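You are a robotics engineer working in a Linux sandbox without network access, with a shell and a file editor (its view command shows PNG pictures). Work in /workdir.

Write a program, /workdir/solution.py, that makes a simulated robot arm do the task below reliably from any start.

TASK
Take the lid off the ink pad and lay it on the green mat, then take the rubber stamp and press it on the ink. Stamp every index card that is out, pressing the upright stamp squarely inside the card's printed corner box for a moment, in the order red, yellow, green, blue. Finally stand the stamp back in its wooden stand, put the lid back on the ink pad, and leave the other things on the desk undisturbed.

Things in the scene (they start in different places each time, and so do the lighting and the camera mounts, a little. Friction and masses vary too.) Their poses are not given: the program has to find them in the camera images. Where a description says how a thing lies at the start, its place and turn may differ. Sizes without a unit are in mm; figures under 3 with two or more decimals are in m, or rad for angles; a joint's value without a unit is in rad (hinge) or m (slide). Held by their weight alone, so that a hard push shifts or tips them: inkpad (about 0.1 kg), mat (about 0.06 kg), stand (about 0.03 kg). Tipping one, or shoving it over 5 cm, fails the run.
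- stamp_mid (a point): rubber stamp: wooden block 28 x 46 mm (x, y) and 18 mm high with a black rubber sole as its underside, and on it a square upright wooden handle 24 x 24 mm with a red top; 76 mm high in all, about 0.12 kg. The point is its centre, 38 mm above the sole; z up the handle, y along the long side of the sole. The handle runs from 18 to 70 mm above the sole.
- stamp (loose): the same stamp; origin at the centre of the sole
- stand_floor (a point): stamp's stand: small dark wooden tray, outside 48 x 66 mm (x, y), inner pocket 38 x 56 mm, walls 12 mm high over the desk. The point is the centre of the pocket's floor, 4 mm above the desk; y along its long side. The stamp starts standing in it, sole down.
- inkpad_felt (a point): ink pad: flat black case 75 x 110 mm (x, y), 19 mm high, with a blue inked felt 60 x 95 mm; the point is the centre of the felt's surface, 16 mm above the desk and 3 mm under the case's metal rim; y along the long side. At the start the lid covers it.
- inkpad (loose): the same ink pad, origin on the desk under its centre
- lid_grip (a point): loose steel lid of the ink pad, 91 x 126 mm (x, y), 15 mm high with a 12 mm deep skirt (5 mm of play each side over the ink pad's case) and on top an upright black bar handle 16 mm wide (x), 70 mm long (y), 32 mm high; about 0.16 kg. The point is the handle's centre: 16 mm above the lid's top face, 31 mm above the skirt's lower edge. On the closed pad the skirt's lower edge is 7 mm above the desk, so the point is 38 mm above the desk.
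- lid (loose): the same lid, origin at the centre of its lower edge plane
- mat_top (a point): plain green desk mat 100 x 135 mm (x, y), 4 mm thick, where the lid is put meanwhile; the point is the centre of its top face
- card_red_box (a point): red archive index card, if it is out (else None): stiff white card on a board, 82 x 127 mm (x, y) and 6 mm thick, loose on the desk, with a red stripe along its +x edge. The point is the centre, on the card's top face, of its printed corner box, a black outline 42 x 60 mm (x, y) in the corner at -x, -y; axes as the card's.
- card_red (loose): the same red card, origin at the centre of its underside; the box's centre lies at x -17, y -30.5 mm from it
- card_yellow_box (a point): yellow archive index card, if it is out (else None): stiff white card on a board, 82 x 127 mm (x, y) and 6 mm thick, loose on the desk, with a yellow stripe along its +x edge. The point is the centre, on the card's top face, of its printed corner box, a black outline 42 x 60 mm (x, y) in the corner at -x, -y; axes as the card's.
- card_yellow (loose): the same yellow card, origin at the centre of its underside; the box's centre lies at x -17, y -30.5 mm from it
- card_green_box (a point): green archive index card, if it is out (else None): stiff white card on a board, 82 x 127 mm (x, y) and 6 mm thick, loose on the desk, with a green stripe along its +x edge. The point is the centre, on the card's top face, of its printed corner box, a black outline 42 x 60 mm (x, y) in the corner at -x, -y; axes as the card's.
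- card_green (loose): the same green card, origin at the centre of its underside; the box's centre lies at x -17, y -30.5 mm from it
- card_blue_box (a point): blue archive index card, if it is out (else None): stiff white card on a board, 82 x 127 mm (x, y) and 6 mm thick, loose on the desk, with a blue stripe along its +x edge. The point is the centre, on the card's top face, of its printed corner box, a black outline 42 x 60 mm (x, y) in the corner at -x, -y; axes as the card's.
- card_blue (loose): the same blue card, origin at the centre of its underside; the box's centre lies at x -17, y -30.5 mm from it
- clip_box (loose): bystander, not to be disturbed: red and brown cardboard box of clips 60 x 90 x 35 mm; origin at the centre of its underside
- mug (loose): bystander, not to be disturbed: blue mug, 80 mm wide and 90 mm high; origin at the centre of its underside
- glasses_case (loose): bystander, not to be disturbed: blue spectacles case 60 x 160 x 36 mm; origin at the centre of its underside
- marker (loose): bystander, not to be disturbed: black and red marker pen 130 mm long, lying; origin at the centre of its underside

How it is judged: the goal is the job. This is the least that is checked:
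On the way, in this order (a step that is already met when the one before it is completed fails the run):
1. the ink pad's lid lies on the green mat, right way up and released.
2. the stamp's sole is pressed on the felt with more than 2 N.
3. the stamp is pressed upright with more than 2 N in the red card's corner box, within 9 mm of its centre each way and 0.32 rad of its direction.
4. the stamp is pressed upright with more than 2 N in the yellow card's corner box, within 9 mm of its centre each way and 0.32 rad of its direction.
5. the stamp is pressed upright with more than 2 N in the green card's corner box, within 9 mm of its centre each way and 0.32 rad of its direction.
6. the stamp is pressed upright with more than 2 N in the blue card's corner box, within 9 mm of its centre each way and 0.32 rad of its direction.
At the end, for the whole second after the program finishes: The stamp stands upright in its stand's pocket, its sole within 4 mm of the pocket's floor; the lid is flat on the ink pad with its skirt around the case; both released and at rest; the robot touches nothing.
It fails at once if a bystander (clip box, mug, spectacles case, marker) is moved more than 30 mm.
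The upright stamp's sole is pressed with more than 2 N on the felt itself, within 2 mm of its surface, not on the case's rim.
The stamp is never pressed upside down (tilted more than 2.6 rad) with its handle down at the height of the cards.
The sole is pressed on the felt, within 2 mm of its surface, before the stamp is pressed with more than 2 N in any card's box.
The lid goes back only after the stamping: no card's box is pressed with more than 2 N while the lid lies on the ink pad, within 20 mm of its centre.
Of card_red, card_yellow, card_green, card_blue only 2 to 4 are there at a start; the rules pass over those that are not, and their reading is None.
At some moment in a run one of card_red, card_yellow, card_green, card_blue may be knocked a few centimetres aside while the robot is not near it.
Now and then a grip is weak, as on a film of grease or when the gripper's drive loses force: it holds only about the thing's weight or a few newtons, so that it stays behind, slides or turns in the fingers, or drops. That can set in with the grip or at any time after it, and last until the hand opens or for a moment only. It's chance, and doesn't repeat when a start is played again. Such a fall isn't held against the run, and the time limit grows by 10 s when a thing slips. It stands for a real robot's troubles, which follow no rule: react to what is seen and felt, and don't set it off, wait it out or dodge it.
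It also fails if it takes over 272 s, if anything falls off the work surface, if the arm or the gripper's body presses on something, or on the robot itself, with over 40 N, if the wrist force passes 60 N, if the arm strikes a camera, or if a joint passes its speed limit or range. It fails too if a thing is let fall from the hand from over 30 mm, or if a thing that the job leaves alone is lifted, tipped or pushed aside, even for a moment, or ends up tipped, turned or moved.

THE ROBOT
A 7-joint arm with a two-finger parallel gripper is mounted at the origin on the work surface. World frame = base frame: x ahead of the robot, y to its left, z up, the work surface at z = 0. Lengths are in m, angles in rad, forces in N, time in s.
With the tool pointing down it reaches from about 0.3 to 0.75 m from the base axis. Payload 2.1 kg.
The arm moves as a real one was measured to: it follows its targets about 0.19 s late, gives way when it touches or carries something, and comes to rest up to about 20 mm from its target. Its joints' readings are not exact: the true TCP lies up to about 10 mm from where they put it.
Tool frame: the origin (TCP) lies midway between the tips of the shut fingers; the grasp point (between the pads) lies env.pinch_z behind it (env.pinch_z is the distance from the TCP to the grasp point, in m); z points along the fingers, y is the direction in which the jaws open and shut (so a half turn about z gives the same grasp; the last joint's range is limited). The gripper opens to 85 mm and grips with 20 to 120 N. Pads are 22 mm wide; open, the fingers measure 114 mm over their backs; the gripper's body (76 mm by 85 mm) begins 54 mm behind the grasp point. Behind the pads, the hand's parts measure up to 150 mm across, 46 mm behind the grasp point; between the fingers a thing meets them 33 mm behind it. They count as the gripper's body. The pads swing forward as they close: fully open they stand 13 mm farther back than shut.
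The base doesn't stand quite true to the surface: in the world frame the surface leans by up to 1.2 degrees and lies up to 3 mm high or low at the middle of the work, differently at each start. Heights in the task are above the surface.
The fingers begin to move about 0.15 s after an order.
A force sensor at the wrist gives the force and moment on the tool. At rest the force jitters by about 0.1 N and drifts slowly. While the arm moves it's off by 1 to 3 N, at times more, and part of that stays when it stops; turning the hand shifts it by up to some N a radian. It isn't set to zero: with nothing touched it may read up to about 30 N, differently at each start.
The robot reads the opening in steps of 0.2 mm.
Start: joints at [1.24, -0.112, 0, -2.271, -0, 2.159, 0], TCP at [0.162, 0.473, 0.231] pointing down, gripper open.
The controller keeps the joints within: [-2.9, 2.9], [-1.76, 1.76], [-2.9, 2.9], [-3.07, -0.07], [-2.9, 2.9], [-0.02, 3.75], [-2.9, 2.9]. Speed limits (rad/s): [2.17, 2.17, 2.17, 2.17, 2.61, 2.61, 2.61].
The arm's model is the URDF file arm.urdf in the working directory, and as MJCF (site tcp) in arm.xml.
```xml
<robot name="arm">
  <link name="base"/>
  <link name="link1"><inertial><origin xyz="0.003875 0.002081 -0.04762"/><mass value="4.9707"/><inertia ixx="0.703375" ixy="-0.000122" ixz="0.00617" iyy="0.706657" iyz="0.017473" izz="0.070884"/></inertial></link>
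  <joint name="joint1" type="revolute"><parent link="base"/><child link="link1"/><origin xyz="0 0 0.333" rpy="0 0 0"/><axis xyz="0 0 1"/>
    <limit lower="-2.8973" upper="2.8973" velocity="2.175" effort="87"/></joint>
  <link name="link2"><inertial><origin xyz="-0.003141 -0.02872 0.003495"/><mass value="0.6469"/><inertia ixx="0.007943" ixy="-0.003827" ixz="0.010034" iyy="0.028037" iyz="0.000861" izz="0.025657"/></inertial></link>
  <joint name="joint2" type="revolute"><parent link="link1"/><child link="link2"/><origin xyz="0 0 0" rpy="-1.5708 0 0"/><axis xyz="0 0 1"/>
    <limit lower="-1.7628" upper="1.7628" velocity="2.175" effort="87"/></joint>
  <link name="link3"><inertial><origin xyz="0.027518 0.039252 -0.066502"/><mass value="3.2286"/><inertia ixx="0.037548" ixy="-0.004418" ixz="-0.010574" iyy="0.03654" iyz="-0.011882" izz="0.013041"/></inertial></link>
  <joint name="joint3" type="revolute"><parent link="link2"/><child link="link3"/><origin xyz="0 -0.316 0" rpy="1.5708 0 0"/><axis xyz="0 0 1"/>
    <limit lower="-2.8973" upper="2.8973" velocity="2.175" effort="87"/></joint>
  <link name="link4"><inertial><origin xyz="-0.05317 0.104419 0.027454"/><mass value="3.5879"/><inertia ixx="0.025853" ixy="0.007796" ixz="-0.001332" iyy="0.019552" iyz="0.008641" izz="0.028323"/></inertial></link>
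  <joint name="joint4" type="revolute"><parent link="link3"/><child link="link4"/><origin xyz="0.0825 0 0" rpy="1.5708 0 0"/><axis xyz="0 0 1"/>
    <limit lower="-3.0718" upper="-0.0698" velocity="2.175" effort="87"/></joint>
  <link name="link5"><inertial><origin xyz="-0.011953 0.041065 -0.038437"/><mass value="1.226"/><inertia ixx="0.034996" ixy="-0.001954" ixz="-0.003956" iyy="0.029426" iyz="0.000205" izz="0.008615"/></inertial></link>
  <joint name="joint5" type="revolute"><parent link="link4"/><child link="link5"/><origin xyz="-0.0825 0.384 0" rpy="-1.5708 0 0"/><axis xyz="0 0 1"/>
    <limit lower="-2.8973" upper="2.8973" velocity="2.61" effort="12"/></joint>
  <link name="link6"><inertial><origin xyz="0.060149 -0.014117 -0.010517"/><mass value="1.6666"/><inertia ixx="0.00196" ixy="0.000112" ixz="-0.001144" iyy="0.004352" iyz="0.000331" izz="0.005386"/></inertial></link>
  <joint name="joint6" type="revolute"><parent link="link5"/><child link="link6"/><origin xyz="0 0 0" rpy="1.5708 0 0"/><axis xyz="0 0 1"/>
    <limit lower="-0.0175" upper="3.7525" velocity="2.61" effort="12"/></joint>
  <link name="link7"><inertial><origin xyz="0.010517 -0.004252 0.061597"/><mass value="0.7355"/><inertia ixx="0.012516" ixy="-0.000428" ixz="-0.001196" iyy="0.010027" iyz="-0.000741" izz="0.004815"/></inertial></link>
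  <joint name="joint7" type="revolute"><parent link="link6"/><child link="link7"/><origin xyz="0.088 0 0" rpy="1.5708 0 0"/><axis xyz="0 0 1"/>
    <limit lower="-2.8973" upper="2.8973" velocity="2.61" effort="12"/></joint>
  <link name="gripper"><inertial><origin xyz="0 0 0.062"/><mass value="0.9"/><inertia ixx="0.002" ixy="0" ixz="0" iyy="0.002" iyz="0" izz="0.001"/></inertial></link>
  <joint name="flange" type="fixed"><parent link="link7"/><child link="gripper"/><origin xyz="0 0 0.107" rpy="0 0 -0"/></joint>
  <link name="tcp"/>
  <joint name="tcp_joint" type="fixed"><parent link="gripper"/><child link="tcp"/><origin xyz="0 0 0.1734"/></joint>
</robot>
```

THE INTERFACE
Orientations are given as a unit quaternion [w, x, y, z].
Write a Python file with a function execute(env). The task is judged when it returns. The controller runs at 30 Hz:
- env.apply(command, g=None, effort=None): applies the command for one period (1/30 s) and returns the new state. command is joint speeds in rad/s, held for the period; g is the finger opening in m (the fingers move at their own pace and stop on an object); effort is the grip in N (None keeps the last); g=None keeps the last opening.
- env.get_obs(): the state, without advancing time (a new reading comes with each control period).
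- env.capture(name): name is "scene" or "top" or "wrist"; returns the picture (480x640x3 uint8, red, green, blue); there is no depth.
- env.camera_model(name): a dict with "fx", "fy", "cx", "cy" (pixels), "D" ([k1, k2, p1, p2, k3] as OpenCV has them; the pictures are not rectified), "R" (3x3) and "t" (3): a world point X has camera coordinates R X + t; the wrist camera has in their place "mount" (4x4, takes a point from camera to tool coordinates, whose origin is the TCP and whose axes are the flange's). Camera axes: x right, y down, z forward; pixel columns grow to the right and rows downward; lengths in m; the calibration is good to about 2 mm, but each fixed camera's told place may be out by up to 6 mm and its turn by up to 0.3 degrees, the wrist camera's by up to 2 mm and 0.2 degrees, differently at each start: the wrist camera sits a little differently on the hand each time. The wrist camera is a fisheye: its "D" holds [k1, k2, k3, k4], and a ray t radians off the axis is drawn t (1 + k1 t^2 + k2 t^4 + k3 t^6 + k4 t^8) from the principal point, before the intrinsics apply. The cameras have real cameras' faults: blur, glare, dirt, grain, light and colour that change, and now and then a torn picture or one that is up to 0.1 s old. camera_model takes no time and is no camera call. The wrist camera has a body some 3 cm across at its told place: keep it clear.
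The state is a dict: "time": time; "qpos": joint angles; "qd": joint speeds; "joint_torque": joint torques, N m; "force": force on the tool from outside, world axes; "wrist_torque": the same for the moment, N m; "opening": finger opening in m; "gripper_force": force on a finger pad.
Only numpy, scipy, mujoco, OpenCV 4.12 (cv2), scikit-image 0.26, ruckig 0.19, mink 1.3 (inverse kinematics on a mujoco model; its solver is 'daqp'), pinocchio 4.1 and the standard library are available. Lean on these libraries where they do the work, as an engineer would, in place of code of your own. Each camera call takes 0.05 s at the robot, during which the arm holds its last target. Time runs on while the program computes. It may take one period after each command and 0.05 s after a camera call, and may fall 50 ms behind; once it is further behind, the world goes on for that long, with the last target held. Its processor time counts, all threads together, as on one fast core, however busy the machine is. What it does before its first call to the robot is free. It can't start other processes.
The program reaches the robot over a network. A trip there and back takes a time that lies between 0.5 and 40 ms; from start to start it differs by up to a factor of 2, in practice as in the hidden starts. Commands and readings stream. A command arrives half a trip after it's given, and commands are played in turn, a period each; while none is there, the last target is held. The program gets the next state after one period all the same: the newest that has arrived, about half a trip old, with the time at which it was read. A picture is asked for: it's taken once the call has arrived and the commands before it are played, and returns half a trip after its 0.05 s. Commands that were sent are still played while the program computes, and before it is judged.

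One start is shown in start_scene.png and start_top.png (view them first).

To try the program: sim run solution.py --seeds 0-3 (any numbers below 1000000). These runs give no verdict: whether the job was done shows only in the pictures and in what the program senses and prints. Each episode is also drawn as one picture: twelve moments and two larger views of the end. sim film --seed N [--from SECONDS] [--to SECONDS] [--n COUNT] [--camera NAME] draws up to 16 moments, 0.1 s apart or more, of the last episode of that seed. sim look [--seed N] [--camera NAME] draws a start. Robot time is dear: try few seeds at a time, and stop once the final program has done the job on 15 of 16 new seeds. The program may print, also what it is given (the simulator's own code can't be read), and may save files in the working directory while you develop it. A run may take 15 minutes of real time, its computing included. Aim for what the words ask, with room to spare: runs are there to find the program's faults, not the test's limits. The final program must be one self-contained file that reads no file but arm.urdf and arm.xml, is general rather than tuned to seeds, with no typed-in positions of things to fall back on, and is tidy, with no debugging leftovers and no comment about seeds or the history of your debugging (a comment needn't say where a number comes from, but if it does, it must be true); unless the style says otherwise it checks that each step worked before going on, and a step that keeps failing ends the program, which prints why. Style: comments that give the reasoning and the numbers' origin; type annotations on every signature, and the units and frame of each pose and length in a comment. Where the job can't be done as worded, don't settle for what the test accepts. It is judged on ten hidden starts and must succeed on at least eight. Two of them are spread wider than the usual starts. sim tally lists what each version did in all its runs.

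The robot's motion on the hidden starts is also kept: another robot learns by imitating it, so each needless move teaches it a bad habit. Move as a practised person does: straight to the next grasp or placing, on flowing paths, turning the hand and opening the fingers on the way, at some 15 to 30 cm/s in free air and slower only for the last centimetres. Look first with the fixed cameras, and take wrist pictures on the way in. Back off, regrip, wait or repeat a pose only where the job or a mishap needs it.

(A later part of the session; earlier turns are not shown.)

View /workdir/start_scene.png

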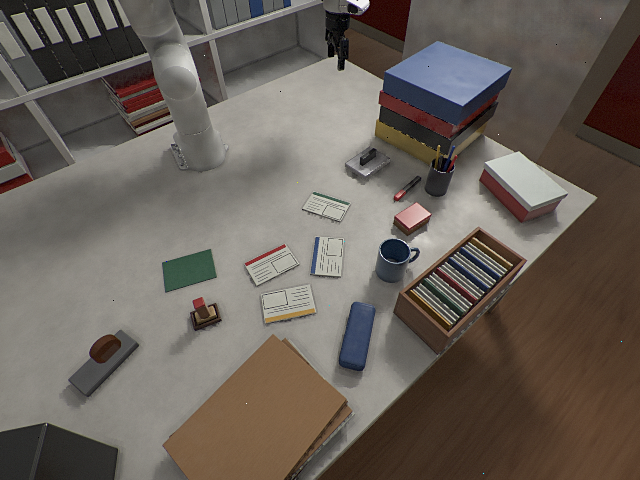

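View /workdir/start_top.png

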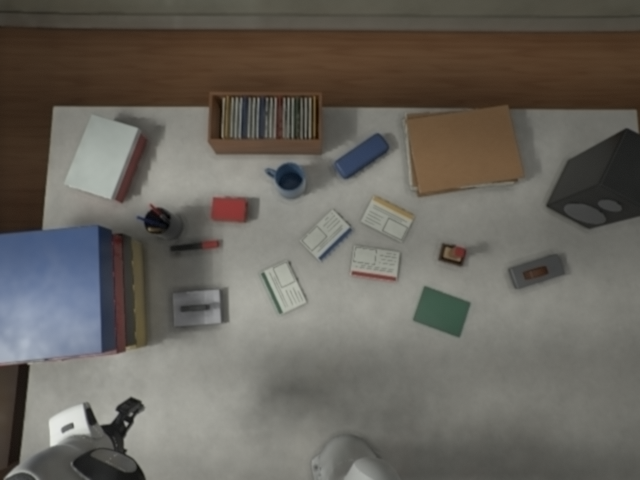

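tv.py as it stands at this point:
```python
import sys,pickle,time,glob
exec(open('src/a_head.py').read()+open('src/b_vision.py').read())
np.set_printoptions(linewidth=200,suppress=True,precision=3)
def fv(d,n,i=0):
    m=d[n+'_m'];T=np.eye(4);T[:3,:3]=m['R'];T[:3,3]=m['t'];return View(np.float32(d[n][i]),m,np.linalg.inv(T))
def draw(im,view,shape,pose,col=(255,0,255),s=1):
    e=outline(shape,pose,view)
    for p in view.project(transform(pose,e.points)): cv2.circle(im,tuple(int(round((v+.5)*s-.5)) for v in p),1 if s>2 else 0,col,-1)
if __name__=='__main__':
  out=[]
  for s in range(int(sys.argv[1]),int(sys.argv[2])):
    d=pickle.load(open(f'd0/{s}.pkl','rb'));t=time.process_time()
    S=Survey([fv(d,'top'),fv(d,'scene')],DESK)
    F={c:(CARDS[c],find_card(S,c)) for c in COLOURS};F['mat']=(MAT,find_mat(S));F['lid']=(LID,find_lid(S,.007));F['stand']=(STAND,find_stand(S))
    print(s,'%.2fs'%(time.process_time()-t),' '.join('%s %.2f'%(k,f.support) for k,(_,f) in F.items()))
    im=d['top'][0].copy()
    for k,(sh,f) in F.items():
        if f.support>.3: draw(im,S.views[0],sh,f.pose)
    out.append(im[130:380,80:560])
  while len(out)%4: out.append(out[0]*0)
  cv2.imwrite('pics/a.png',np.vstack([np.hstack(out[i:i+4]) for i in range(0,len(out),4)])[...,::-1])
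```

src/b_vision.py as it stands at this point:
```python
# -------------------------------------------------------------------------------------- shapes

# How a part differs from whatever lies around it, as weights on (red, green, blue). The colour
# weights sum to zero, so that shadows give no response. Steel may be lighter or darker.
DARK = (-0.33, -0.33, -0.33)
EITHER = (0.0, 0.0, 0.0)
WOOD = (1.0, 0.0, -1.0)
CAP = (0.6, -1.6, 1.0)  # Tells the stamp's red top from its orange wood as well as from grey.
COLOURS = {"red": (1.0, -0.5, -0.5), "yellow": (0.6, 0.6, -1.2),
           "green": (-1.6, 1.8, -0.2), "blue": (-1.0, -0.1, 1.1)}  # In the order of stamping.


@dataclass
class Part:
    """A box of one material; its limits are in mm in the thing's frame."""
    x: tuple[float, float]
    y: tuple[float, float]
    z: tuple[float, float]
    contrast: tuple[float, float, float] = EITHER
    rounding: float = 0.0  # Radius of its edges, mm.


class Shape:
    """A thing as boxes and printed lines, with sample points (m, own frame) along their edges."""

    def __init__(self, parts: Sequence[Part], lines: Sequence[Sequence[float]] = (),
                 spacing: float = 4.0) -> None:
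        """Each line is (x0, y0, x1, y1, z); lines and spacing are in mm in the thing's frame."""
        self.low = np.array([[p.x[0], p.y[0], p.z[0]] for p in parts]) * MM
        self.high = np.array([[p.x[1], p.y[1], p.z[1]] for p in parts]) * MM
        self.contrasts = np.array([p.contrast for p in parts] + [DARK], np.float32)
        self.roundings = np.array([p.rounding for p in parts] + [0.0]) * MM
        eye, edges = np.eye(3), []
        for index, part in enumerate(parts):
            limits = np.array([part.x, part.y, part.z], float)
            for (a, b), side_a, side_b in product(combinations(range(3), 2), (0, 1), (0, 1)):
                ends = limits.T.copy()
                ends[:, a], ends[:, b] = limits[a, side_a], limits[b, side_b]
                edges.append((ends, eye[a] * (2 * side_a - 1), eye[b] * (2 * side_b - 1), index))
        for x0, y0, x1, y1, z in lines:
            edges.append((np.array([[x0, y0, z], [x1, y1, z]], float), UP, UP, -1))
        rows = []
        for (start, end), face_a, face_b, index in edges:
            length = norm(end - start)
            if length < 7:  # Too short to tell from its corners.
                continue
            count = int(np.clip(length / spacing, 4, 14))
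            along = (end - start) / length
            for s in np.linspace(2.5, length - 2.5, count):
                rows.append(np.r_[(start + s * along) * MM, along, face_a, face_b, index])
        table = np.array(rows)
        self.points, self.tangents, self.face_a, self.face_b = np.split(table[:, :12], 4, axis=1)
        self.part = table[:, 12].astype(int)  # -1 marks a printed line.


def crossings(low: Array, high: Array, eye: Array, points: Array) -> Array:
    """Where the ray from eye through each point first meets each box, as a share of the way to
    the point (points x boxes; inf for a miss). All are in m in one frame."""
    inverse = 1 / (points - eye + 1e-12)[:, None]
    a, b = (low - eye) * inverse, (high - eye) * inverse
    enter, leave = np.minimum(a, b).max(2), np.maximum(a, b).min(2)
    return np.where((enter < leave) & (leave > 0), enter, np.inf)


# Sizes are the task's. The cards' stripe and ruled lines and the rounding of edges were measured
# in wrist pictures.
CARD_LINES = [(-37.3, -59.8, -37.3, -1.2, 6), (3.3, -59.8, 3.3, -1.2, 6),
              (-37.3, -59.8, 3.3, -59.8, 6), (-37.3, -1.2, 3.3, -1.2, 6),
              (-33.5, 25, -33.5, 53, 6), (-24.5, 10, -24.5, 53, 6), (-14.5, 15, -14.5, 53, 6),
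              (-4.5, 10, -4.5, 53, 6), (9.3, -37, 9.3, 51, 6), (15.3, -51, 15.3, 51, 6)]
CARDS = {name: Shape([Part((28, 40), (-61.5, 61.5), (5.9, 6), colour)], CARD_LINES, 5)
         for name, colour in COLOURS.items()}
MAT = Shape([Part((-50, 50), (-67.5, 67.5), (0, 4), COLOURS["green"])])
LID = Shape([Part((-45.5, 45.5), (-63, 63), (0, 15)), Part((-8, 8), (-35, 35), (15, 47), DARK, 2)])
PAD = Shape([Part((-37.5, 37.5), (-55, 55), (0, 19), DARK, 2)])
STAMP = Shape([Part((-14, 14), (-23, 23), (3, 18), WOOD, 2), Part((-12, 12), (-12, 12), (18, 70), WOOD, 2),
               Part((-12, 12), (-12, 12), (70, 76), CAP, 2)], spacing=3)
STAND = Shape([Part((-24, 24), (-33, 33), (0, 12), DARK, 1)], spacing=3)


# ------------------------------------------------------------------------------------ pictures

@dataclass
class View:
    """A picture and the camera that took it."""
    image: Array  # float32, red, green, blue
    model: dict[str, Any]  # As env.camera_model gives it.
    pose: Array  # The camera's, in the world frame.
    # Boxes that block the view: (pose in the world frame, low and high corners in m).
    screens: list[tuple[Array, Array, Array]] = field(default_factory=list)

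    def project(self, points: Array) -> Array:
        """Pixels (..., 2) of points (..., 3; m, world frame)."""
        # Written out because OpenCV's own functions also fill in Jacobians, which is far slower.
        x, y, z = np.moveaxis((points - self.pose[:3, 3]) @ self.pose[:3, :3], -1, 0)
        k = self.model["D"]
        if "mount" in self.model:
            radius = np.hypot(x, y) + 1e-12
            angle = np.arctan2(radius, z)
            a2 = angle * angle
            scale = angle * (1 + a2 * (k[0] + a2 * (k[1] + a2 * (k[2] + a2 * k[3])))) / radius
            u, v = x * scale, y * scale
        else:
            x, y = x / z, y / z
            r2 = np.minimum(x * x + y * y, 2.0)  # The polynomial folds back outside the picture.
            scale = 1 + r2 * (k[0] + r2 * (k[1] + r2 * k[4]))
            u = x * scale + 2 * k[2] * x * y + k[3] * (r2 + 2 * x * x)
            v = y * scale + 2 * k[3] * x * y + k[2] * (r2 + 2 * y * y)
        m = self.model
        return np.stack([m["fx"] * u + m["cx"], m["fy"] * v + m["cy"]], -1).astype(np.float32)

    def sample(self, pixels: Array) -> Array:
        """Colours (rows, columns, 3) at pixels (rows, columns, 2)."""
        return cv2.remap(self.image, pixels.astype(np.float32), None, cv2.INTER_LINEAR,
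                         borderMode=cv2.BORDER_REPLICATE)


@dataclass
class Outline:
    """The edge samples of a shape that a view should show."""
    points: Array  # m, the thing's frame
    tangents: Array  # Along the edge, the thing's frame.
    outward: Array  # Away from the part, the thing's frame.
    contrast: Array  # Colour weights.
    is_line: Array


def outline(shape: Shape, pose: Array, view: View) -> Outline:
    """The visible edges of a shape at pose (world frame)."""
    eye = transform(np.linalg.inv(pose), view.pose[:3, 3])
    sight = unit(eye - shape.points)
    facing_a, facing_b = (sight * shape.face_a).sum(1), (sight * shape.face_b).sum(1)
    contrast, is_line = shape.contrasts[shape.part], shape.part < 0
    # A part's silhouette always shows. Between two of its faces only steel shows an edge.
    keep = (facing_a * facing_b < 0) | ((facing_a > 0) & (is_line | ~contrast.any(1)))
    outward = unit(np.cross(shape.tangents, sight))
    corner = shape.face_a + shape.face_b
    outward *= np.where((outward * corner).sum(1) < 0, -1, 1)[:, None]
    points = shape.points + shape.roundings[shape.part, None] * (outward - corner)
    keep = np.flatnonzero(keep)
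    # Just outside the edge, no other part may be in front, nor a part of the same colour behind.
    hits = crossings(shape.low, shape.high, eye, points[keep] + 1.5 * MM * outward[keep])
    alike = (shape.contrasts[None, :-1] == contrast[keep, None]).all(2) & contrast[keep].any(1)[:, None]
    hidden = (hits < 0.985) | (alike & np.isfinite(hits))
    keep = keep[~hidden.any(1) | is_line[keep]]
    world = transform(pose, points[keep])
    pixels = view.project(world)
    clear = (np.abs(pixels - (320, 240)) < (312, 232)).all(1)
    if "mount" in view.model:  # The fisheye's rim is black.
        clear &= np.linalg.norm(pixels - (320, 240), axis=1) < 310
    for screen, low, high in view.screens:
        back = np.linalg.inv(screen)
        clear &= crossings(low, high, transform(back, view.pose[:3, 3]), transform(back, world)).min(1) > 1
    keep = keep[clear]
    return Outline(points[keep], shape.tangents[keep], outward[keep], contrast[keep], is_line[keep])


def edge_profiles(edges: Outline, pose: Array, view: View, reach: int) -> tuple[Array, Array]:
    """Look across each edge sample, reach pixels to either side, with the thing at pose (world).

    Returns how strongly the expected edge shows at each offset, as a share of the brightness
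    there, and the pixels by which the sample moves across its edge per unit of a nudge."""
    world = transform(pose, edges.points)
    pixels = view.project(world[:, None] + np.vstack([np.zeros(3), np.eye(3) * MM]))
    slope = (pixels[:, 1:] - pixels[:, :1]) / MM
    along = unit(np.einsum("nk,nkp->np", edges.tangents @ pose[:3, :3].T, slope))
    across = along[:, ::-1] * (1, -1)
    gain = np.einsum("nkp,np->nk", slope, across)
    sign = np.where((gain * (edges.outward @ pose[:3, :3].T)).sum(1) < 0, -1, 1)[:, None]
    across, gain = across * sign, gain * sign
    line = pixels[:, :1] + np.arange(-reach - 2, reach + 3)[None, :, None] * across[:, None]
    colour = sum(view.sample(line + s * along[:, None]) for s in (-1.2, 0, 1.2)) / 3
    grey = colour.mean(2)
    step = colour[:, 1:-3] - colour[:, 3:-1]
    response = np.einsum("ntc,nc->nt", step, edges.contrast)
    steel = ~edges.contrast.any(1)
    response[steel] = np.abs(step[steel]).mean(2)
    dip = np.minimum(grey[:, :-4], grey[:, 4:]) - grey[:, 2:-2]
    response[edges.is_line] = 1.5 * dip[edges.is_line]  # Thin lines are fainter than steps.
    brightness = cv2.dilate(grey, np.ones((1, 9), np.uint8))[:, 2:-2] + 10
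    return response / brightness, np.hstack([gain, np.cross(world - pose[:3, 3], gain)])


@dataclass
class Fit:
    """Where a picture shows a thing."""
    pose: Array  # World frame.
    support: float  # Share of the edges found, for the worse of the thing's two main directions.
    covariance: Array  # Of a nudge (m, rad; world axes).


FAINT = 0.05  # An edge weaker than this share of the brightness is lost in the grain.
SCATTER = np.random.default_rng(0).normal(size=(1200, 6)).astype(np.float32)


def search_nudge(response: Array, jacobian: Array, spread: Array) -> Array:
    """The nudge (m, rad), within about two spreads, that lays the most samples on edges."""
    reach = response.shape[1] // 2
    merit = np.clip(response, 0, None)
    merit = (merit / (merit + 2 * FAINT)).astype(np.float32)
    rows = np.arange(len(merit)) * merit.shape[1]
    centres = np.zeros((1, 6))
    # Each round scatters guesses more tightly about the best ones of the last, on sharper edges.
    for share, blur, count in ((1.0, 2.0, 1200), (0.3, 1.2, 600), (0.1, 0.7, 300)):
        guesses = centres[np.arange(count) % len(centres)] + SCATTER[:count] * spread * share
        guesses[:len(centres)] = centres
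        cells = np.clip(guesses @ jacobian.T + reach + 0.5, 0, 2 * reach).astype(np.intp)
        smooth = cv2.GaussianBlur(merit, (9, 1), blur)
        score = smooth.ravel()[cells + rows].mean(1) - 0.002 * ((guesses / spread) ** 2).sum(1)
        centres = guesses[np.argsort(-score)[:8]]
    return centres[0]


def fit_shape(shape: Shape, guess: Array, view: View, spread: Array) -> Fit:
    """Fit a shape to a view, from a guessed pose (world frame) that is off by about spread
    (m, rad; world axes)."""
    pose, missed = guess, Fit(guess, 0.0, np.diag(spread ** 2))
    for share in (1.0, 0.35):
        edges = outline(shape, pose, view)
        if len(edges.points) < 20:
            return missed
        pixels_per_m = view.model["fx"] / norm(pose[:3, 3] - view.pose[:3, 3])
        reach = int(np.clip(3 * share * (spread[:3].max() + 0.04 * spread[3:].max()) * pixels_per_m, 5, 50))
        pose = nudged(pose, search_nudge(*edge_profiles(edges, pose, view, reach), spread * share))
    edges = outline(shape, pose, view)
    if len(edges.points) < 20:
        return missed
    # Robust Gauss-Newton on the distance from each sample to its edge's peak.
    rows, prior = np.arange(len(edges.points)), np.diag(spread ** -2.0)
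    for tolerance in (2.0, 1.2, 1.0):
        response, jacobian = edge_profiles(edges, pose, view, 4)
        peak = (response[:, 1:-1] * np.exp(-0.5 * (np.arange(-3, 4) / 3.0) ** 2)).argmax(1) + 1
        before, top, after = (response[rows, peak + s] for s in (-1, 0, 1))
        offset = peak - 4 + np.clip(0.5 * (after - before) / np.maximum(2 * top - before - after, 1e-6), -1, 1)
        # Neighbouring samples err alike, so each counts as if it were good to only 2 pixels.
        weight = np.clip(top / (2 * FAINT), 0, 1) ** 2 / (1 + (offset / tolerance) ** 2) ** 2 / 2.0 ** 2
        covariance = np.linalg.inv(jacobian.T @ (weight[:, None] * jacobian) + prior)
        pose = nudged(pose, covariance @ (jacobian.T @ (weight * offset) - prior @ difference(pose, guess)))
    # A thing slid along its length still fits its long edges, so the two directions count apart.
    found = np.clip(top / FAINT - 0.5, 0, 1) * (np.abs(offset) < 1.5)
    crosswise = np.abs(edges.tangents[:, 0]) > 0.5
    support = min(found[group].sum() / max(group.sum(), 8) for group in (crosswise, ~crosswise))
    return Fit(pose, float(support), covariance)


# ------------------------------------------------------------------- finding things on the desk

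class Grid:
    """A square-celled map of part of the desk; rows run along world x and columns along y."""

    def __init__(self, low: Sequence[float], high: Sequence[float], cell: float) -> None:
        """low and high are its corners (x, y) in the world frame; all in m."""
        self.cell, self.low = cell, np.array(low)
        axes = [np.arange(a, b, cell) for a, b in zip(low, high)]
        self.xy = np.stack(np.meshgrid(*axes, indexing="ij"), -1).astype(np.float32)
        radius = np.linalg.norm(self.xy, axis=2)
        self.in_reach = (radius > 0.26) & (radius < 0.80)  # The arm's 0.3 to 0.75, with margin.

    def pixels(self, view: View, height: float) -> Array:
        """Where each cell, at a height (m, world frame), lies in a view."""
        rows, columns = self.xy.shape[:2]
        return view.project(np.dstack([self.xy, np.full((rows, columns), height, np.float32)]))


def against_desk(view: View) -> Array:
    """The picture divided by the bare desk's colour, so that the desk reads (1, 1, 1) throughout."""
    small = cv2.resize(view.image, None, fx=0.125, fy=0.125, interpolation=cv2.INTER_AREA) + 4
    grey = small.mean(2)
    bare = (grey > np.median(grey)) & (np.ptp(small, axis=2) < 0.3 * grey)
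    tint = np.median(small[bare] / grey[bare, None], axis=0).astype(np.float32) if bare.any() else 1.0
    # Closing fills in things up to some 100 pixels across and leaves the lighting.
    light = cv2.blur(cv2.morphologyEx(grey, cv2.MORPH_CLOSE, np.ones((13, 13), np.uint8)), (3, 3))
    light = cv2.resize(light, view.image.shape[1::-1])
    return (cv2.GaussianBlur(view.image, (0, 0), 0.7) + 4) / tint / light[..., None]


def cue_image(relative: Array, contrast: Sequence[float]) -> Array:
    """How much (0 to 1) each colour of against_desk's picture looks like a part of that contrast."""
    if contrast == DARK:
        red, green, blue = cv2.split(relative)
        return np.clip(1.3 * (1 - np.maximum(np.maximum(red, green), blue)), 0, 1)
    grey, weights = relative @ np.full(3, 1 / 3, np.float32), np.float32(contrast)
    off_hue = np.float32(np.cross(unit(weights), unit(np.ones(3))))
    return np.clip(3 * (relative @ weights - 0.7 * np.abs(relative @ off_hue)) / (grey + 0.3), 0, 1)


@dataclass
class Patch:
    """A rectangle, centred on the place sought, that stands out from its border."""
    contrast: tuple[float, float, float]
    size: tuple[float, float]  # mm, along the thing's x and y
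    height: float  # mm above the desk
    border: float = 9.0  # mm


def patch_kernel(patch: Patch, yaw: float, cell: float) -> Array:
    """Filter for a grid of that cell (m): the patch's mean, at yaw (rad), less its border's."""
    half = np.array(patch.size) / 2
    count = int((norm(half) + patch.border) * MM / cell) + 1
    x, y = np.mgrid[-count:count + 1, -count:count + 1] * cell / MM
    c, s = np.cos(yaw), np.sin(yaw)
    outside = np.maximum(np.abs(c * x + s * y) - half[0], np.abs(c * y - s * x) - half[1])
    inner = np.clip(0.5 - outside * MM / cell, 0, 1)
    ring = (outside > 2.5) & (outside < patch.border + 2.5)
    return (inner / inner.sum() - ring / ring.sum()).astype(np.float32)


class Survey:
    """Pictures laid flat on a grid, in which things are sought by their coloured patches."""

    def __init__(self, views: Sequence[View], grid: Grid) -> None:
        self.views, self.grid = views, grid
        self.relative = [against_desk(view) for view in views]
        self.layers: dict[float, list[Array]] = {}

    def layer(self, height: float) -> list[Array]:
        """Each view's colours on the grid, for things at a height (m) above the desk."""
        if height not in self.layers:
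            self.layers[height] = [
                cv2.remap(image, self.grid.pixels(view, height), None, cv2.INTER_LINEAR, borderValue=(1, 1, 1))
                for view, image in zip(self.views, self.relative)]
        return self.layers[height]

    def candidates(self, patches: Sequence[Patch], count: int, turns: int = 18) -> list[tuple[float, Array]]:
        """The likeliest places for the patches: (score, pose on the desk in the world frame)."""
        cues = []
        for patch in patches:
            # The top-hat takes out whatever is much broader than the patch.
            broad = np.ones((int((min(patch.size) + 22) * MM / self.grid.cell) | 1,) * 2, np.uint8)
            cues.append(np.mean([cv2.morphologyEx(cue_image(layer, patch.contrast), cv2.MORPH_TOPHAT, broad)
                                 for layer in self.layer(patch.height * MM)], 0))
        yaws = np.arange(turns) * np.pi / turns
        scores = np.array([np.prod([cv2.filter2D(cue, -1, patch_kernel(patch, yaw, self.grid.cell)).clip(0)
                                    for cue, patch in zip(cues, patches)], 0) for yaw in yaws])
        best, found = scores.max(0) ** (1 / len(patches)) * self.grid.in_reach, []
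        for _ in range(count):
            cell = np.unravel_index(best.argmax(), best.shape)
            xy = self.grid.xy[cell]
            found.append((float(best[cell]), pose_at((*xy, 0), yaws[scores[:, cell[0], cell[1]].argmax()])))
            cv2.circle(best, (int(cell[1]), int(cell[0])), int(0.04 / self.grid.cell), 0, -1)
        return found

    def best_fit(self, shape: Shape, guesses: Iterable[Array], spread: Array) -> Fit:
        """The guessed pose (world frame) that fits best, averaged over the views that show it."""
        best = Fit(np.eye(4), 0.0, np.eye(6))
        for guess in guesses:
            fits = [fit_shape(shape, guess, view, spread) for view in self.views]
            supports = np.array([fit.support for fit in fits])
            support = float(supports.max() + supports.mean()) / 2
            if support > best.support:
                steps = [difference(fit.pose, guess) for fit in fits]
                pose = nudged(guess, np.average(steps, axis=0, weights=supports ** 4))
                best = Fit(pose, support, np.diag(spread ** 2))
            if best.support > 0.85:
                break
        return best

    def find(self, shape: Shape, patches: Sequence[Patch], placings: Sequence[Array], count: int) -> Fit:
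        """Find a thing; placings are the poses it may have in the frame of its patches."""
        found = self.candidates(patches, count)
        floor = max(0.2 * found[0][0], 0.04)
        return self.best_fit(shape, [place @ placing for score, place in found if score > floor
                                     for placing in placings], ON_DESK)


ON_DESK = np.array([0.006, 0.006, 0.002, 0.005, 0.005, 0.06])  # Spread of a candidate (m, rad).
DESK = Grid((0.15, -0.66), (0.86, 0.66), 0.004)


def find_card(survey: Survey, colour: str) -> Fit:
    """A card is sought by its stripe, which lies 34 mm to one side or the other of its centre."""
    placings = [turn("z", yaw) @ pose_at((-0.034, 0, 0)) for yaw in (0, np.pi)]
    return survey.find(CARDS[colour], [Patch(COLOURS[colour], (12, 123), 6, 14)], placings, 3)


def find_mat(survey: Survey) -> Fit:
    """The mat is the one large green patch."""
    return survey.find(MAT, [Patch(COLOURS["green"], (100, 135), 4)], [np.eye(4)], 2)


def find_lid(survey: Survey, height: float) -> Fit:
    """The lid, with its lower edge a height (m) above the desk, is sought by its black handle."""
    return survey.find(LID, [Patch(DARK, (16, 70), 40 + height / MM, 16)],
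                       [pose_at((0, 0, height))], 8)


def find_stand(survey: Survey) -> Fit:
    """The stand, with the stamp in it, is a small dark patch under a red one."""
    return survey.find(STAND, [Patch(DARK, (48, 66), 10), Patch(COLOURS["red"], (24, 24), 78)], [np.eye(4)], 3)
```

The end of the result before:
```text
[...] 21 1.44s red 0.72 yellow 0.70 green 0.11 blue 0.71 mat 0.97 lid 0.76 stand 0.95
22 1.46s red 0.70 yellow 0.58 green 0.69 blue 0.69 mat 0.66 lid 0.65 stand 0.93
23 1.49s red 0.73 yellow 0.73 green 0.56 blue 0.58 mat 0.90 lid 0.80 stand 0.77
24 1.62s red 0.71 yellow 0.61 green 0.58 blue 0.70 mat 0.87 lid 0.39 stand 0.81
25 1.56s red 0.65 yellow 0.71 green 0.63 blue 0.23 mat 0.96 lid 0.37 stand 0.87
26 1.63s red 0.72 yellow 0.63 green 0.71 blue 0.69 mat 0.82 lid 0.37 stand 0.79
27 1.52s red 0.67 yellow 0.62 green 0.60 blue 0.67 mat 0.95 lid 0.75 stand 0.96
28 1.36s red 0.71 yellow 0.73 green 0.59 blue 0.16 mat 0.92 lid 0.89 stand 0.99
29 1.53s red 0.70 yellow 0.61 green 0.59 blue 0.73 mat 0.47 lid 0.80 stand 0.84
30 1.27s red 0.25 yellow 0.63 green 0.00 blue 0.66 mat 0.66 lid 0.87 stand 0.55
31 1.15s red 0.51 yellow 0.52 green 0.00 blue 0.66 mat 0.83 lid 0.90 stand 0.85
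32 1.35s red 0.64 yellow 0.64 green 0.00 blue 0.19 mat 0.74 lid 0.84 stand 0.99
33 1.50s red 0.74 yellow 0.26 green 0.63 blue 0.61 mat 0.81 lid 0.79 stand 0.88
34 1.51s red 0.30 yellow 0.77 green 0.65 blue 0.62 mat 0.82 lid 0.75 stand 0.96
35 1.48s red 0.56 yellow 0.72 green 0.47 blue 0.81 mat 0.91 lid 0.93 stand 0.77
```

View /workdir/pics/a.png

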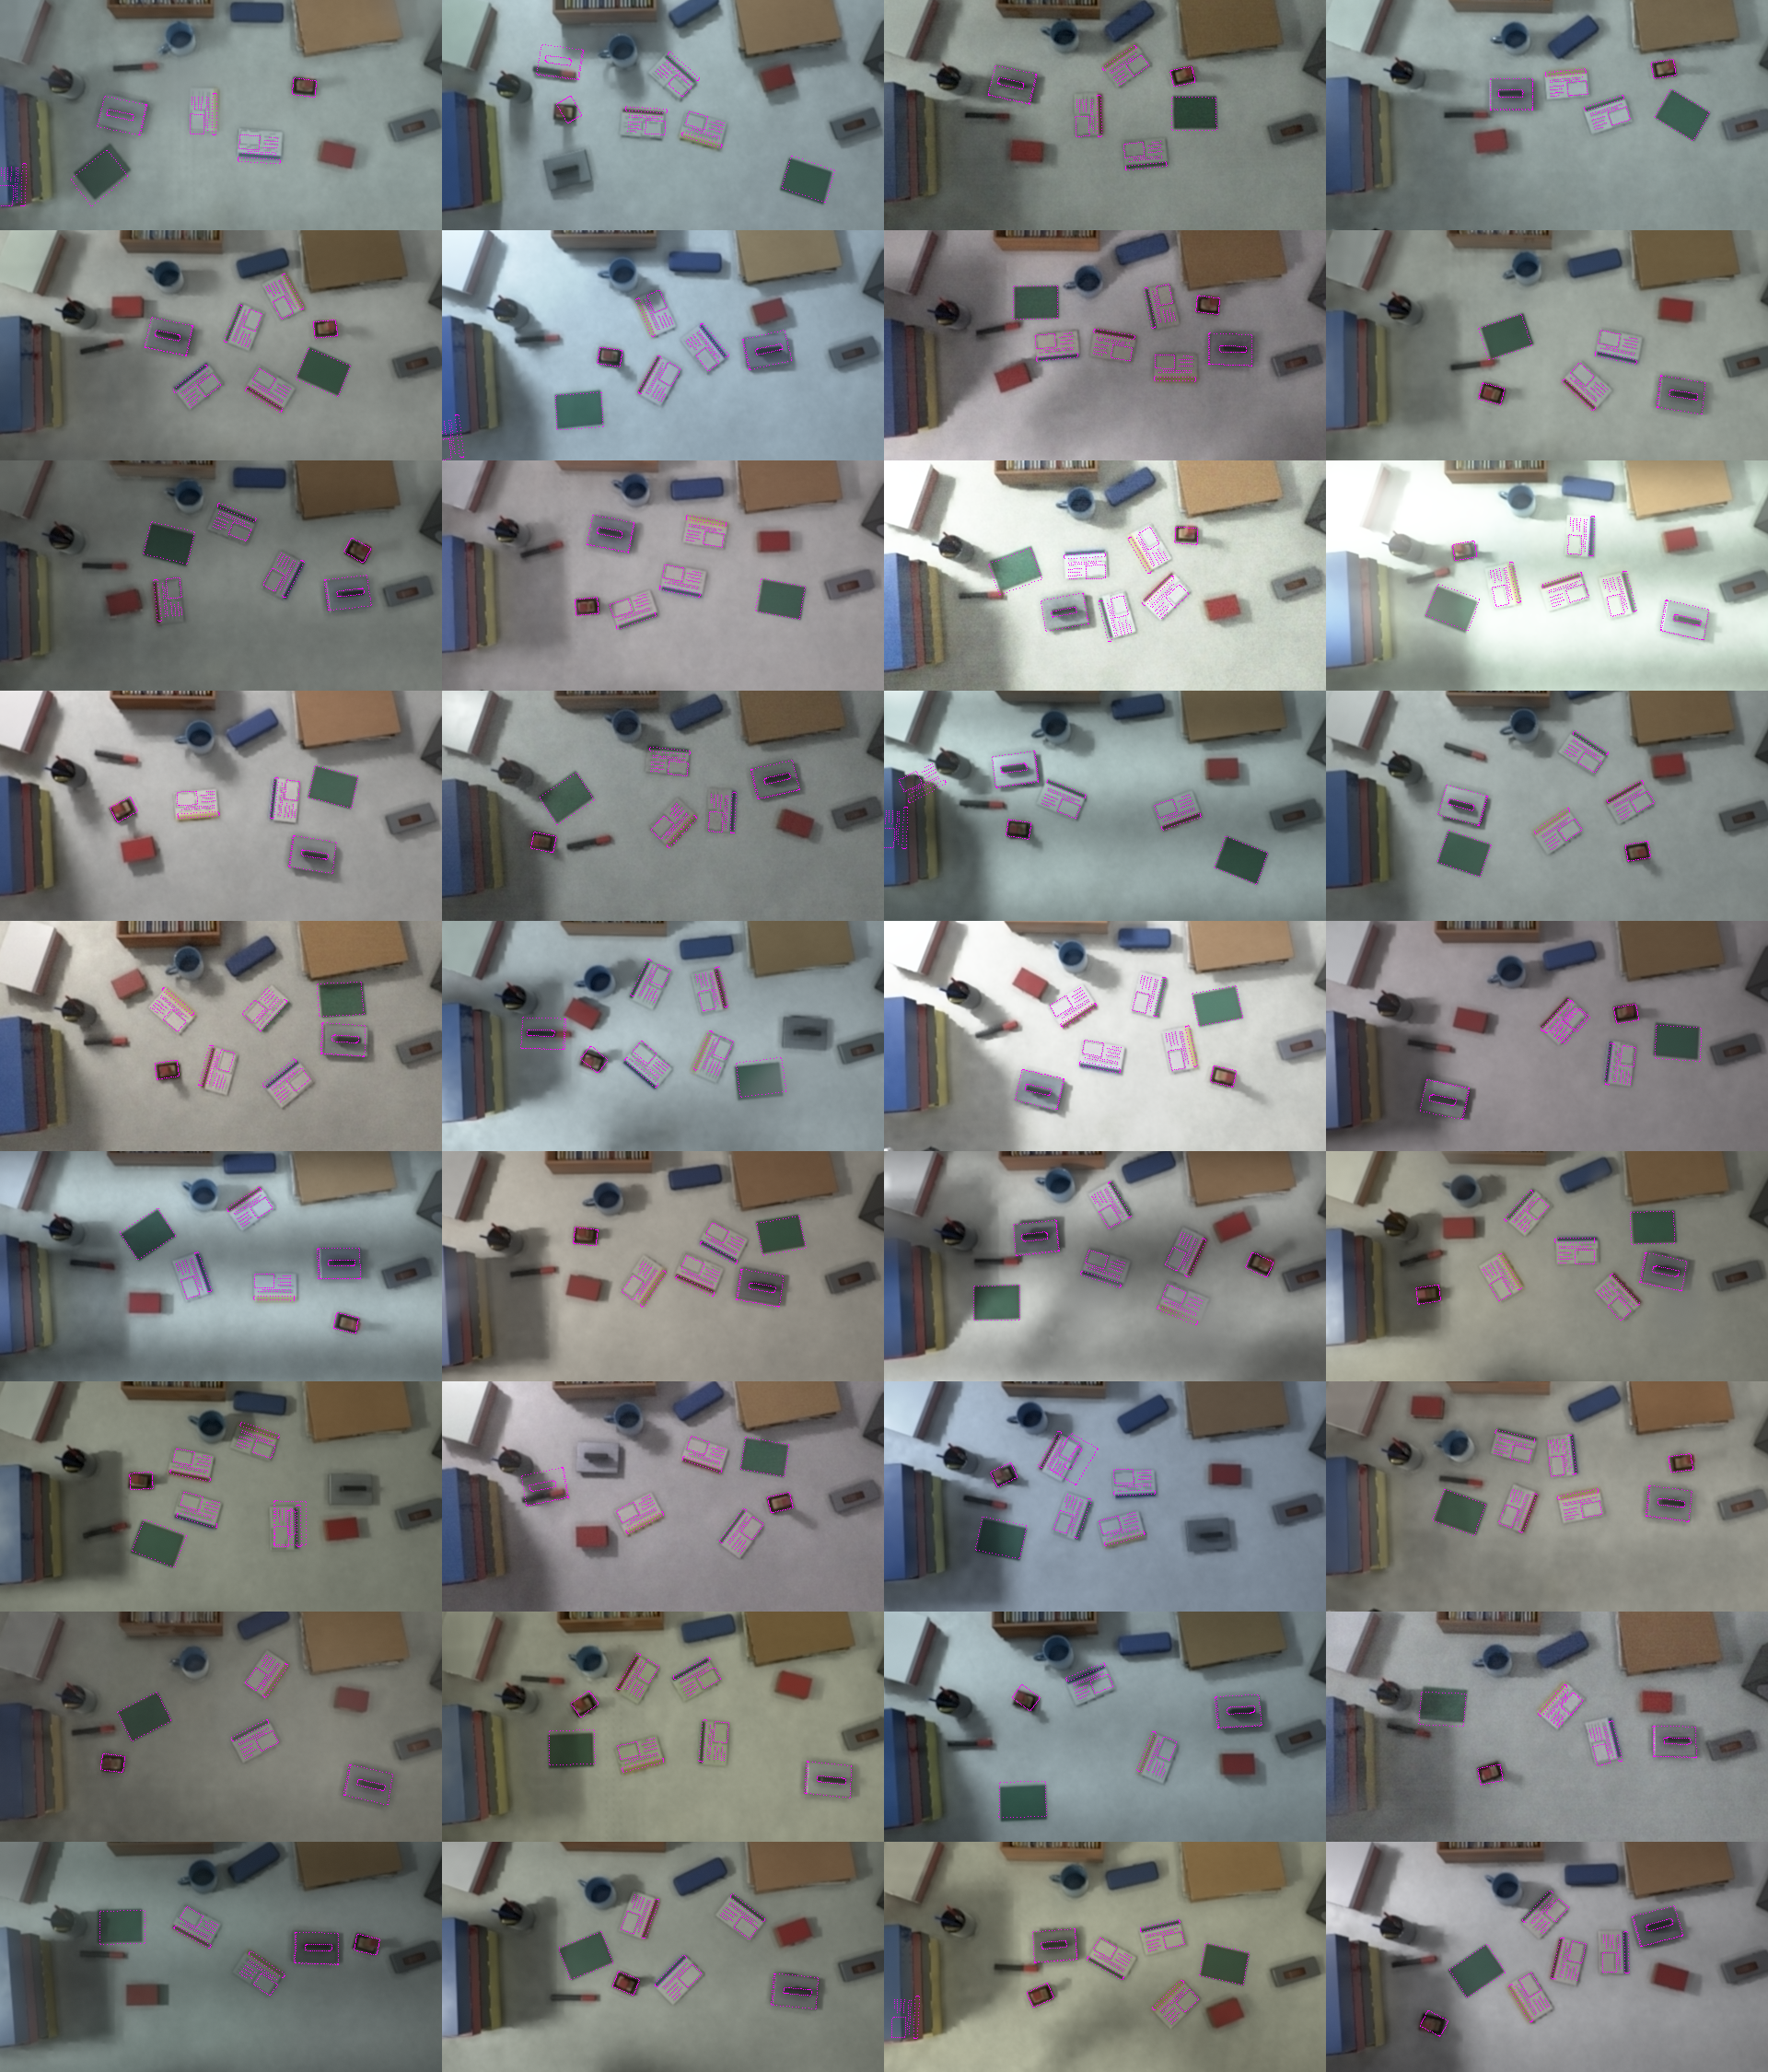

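```bash
cd /workdir; python - <<'E'
p='src/b_vision.py';s=open(p).read()
a=s.index('CAP = (');b=s.index('@dataclass\nclass Part')
s=s[:a]+'''# In the order of stamping. Each colour's weights give about zero for the other three.
COLOURS = {"red": (1.1, -1.4, 0.3), "yellow": (0.0, 1.2, -1.2),
           "green": (-1.6, 2.1, -0.5), "blue": (-0.2, -1.2, 1.4)}


'''+s[b:]
a=s.index('STAMP = Shape');b=s.index('# ------------------------------------------------------------------------------------ pictures')
s=s[:a]+'''STAMP_PARTS = [Part((-14, 14), (-23, 23), (3, 18), WOOD, 2), Part((-12, 12), (-12, 12), (18, 70), WOOD, 2),
               Part((-12, 12), (-12, 12), (70, 76), COLOURS["red"], 2)]
STAMP = Shape(STAMP_PARTS, spacing=3)
STAND = Shape([Part((-24, 24), (-33, 33), (0, 12), DARK, 1)], spacing=3)
# The stamp with the stand around it, in the stamp's frame: its sole is 4 mm above the desk.
PARKED_STAMP = Shape([Part((-24, 24), (-33, 33), (-4, 8), DARK, 1), STAMP_PARTS[2]], spacing=3)


'''+s[b:]
s=s.replace('''    is_line: Array

''','''    part: Array  # Index of the part; -1 for a printed line.

''').replace("contrast[keep], is_line[keep])","contrast[keep], shape.part[keep])")
s=s.replace("response[edges.is_line] = 1.5 * dip[edges.is_line]","response[edges.part < 0] = 1.5 * dip[edges.part < 0]")
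a=s.index("    # A thing slid along");b=s.index("    return Fit(pose, float(support)")
s=s[:a]+'''    # A thing slid along its length still fits its long edges, and a card of another colour its
    # lines, so each direction and each part is counted apart and the worst one decides.
    found = np.clip(top / FAINT - 0.5, 0, 1) * (np.abs(offset) < 1.5)
    crosswise = np.abs(edges.tangents[:, 0]) > 0.5
    parts = [edges.part == index for index in range(len(shape.low))]
    groups = [crosswise, ~crosswise] + [part for part in parts if part.sum() >= 12]
    support = min(found[group].sum() / max(group.sum(), 8) for group in groups)
'''+s[b:]
s=s.replace("# Share of the edges found, for the worse of the thing's two main directions.","# Share of the expected edges that were found.")
a=s.index('def cue_image');b=s.index('class Survey')
s=s[:a]+'''@dataclass
class Patch:
    """A level rectangle, centred on the place sought, that stands out from its border."""
    contrast: tuple[float, float, float]
    size: tuple[float, float]  # mm, along the thing's x and y
    height: float  # mm above the desk
    border: float = 9.0  # mm


def patch_scores(patch: Patch, layer: Array, yaws: Array, cell: float) -> Array:
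    """How well (0 to 1) the patch matches at each yaw (rad) and place of a layer of the survey,
    whose cells measure cell (m)."""
    half, step = np.array(patch.size) / 2, cell / MM
    count = int((norm(half) + patch.border) / step) + 1
    x, y = np.mgrid[-count:count + 1, -count:count + 1] * step
    red, green, blue = cv2.split(layer)
    grey = (red + green + blue) / 3
    if patch.contrast == EITHER:
        # With no known colour, go by the direction of edges, as a doubled angle.
        gx, gy = cv2.Sobel(grey, -1, 0, 1), cv2.Sobel(grey, -1, 1, 0)
        power = gx * gx + gy * gy + 0.05
        cosine, sine = (gx * gx - gy * gy) / power, 2 * gx * gy / power
    else:
        if patch.contrast == DARK:
            cue = -0.6 * np.log(np.maximum(np.maximum(red, green), blue).clip(0.05, 1))
        else:
            cue = np.clip(3 * (layer @ np.float32(patch.contrast)) / (grey + 0.3), 0, 1)
        # The top-hat takes out whatever is much broader than the patch.
        broad = np.ones((int((min(patch.size) + 36) / step) | 1,) * 2, np.uint8)
        cue = cv2.morphologyEx(cue, cv2.MORPH_TOPHAT, broad)
    scores = []
    for yaw in yaws:
        c, s = np.cos(yaw), np.sin(yaw)
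        past_x, past_y = np.abs(c * x + s * y) - half[0], np.abs(c * y - s * x) - half[1]
        outside = np.maximum(past_x, past_y)
        if patch.contrast == EITHER:
            cue = np.float32(np.cos(2 * yaw)) * cosine + np.float32(np.sin(2 * yaw)) * sine
            plus, minus = (np.clip(1 - np.abs(outside) / 6, 0, 1) * side for side in (past_x > past_y, past_x < past_y))
        else:
            plus, minus = np.clip(0.5 - outside / step, 0, 1), (outside > 2.5) & (outside < patch.border + 2.5)
        scores.append(cv2.filter2D(cue, -1, np.float32(plus / plus.sum() - minus / minus.sum())))
    return np.clip(scores, 0, 1)


'''+s[b:]
a=s.index('        cues = []');b=s.index('        for _ in range(count):')
s=s[:a]+'''        yaws = np.arange(turns) * np.pi / turns
        scores = 0.0
        for index in range(len(self.views)):
            seen = np.prod([patch_scores(patch, self.layer(patch.height * MM)[index], yaws, self.grid.cell)
                            for patch in patches], 0) ** (1 / len(patches))
            # Two cameras disagree by up to 15 mm, so each one's peaks are given broad shoulders.
            scores += np.array([0.3 * s + 0.7 * cv2.dilate(s, np.ones((5, 5), np.uint8)) for s in seen])
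        best, found = scores.max(0) * self.grid.in_reach / len(self.views), []
'''+s[b:]
a=s.index('def find_lid')
s=s[:a]+'''def find_lid(survey: Survey, height: float) -> Fit:
    """The lid, its lower edge a height (m) above the desk, is an outline with a black bar amid it."""
    patches = [Patch(DARK, (18, 70), 37 + height / MM, 16), Patch(EITHER, (91, 126), 12 + height / MM)]
    return survey.find(LID, patches, [pose_at((0, 0, height))], 5)


def find_parked_stamp(survey: Survey) -> Fit:
    """The stamp in its stand is a red patch over a dark one, too stubby to show its yaw well."""
    patches = [Patch(DARK, (48, 66), 10), Patch(COLOURS["red"], (24, 24), 78)]
    placings = [pose_at((0, 0, 0.004), yaw) for yaw in (0, 0.25, -0.25, 0.5, -0.5, np.pi / 2)]
    return survey.find(PARKED_STAMP, patches, placings, 2)


'''
s=s.replace("floor = max(0.2 * found[0][0], 0.04)","floor = max(0.5 * found[0][0], 0.05)").replace("if best.support > 0.85","if best.support > 0.75")
open(p,'w').write(s)
E
sed -i "s/(STAND,find_stand(S))/(PARKED_STAMP,find_parked_stamp(S))/" tv.py
export OMP_NUM_THREADS=1; python tv.py 0 36
```

```text
0 2.02s red 0.31 yellow 0.62 green 0.29 blue 0.59 mat 0.68 lid 0.74 stand 0.99
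1 1.67s red 0.66 yellow 0.79 green 0.58 blue 0.22 mat 0.79 lid 0.90 stand 0.93
2 1.69s red 0.80 yellow 0.62 green 0.51 blue 0.17 mat 0.66 lid 0.78 stand 0.99
3 1.71s red 0.14 yellow 0.61 green 0.55 blue 0.21 mat 0.91 lid 0.86 stand 0.99
4 1.68s red 0.56 yellow 0.84 green 0.56 blue 0.68 mat 0.90 lid 0.69 stand 1.00
5 1.74s red 0.65 yellow 0.74 green 0.37 blue 0.71 mat 0.87 lid 0.87 stand 0.90
6 1.90s red 0.75 yellow 0.68 green 0.67 blue 0.67 mat 0.89 lid 0.85 stand 0.94
7 1.86s red 0.59 yellow 0.18 green 0.09 blue 0.66 mat 0.83 lid 0.89 stand 0.98
8 1.74s red 0.69 yellow 0.20 green 0.61 blue 0.78 mat 0.85 lid 0.89 stand 0.99
9 1.90s red 0.14 yellow 0.70 green 0.62 blue 0.71 mat 0.94 lid 0.72 stand 0.97
10 1.87s red 0.60 yellow 0.63 green 0.66 blue 0.61 mat 0.90 lid 0.90 stand 0.97
11 1.90s red 0.62 yellow 0.71 green 0.65 blue 0.73 mat 0.75 lid 0.84 stand 0.85
12 1.83s red 0.15 yellow 0.62 green 0.19 blue 0.66 mat 0.96 lid 0.87 stand 0.87
13 1.77s red 0.17 yellow 0.73 green 0.62 blue 0.78 mat 0.86 lid 0.88 stand 0.88
14 1.86s red 0.74 yellow 0.35 green 0.57 blue 0.41 mat 0.77 lid 0.90 stand 0.93
15 1.85s red 0.64 yellow 0.65 green 0.58 blue 0.21 mat 0.89 lid 0.89 stand 0.87
16 1.89s red 0.63 yellow 0.60 green 0.70 blue 0.65 mat 0.83 lid 0.89 stand 0.88
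17 1.86s red 0.80 yellow 0.65 green 0.51 blue 0.66 mat 0.68 lid 0.82 stand 0.90
18 1.78s red 0.66 yellow 0.80 green 0.77 blue 0.67 mat 0.93 lid 0.82 stand 0.90
19 2.10s red 0.53 yellow 0.26 green 0.48 blue 0.59 mat 0.93 lid 0.90 stand 0.98
20 1.96s red 0.61 yellow 0.61 green 0.16 blue 0.72 mat 0.49 lid 0.81 stand 0.95
21 1.95s red 0.72 yellow 0.70 green 0.17 blue 0.70 mat 0.97 lid 0.72 stand 0.96
22 2.06s red 0.72 yellow 0.57 green 0.67 blue 0.63 mat 0.64 lid 0.60 stand 0.99
23 2.00s red 0.73 yellow 0.71 green 0.55 blue 0.62 mat 0.94 lid 0.80 stand 0.86
24 2.00s red 0.71 yellow 0.62 green 0.59 blue 0.70 mat 0.82 lid 0.82 stand 0.88
25 2.09s red 0.64 yellow 0.71 green 0.64 blue 0.15 mat 0.97 lid 0.82 stand 0.86
26 2.07s red 0.70 yellow 0.62 green 0.64 blue 0.64 mat 0.86 lid 0.93 stand 0.86
27 2.09s red 0.68 yellow 0.60 green 0.60 blue 0.67 mat 0.96 lid 0.74 stand 1.00
28 2.10s red 0.15 yellow 0.71 green 0.55 blue 0.16 mat 0.93 lid 0.84 stand 0.95
29 2.19s red 0.71 yellow 0.57 green 0.50 blue 0.69 mat 0.44 lid 0.78 stand 0.92
30 2.05s red 0.14 yellow 0.65 green 0.23 blue 0.67 mat 0.61 lid 0.87 stand 0.97
31 2.26s red 0.16 yellow 0.52 green 0.23 blue 0.66 mat 0.85 lid 0.87 stand 0.95
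32 2.10s red 0.66 yellow 0.66 green 0.05 blue 0.18 mat 0.74 lid 0.84 stand 0.95
33 2.36s red 0.75 yellow 0.43 green 0.60 blue 0.61 mat 0.82 lid 0.78 stand 0.90
34 2.10s red 0.22 yellow 0.76 green 0.57 blue 0.63 mat 0.80 lid 0.71 stand 0.97
35 2.03s red 0.56 yellow 0.71 green 0.47 blue 0.77 mat 0.94 lid 0.93 stand 0.98
```

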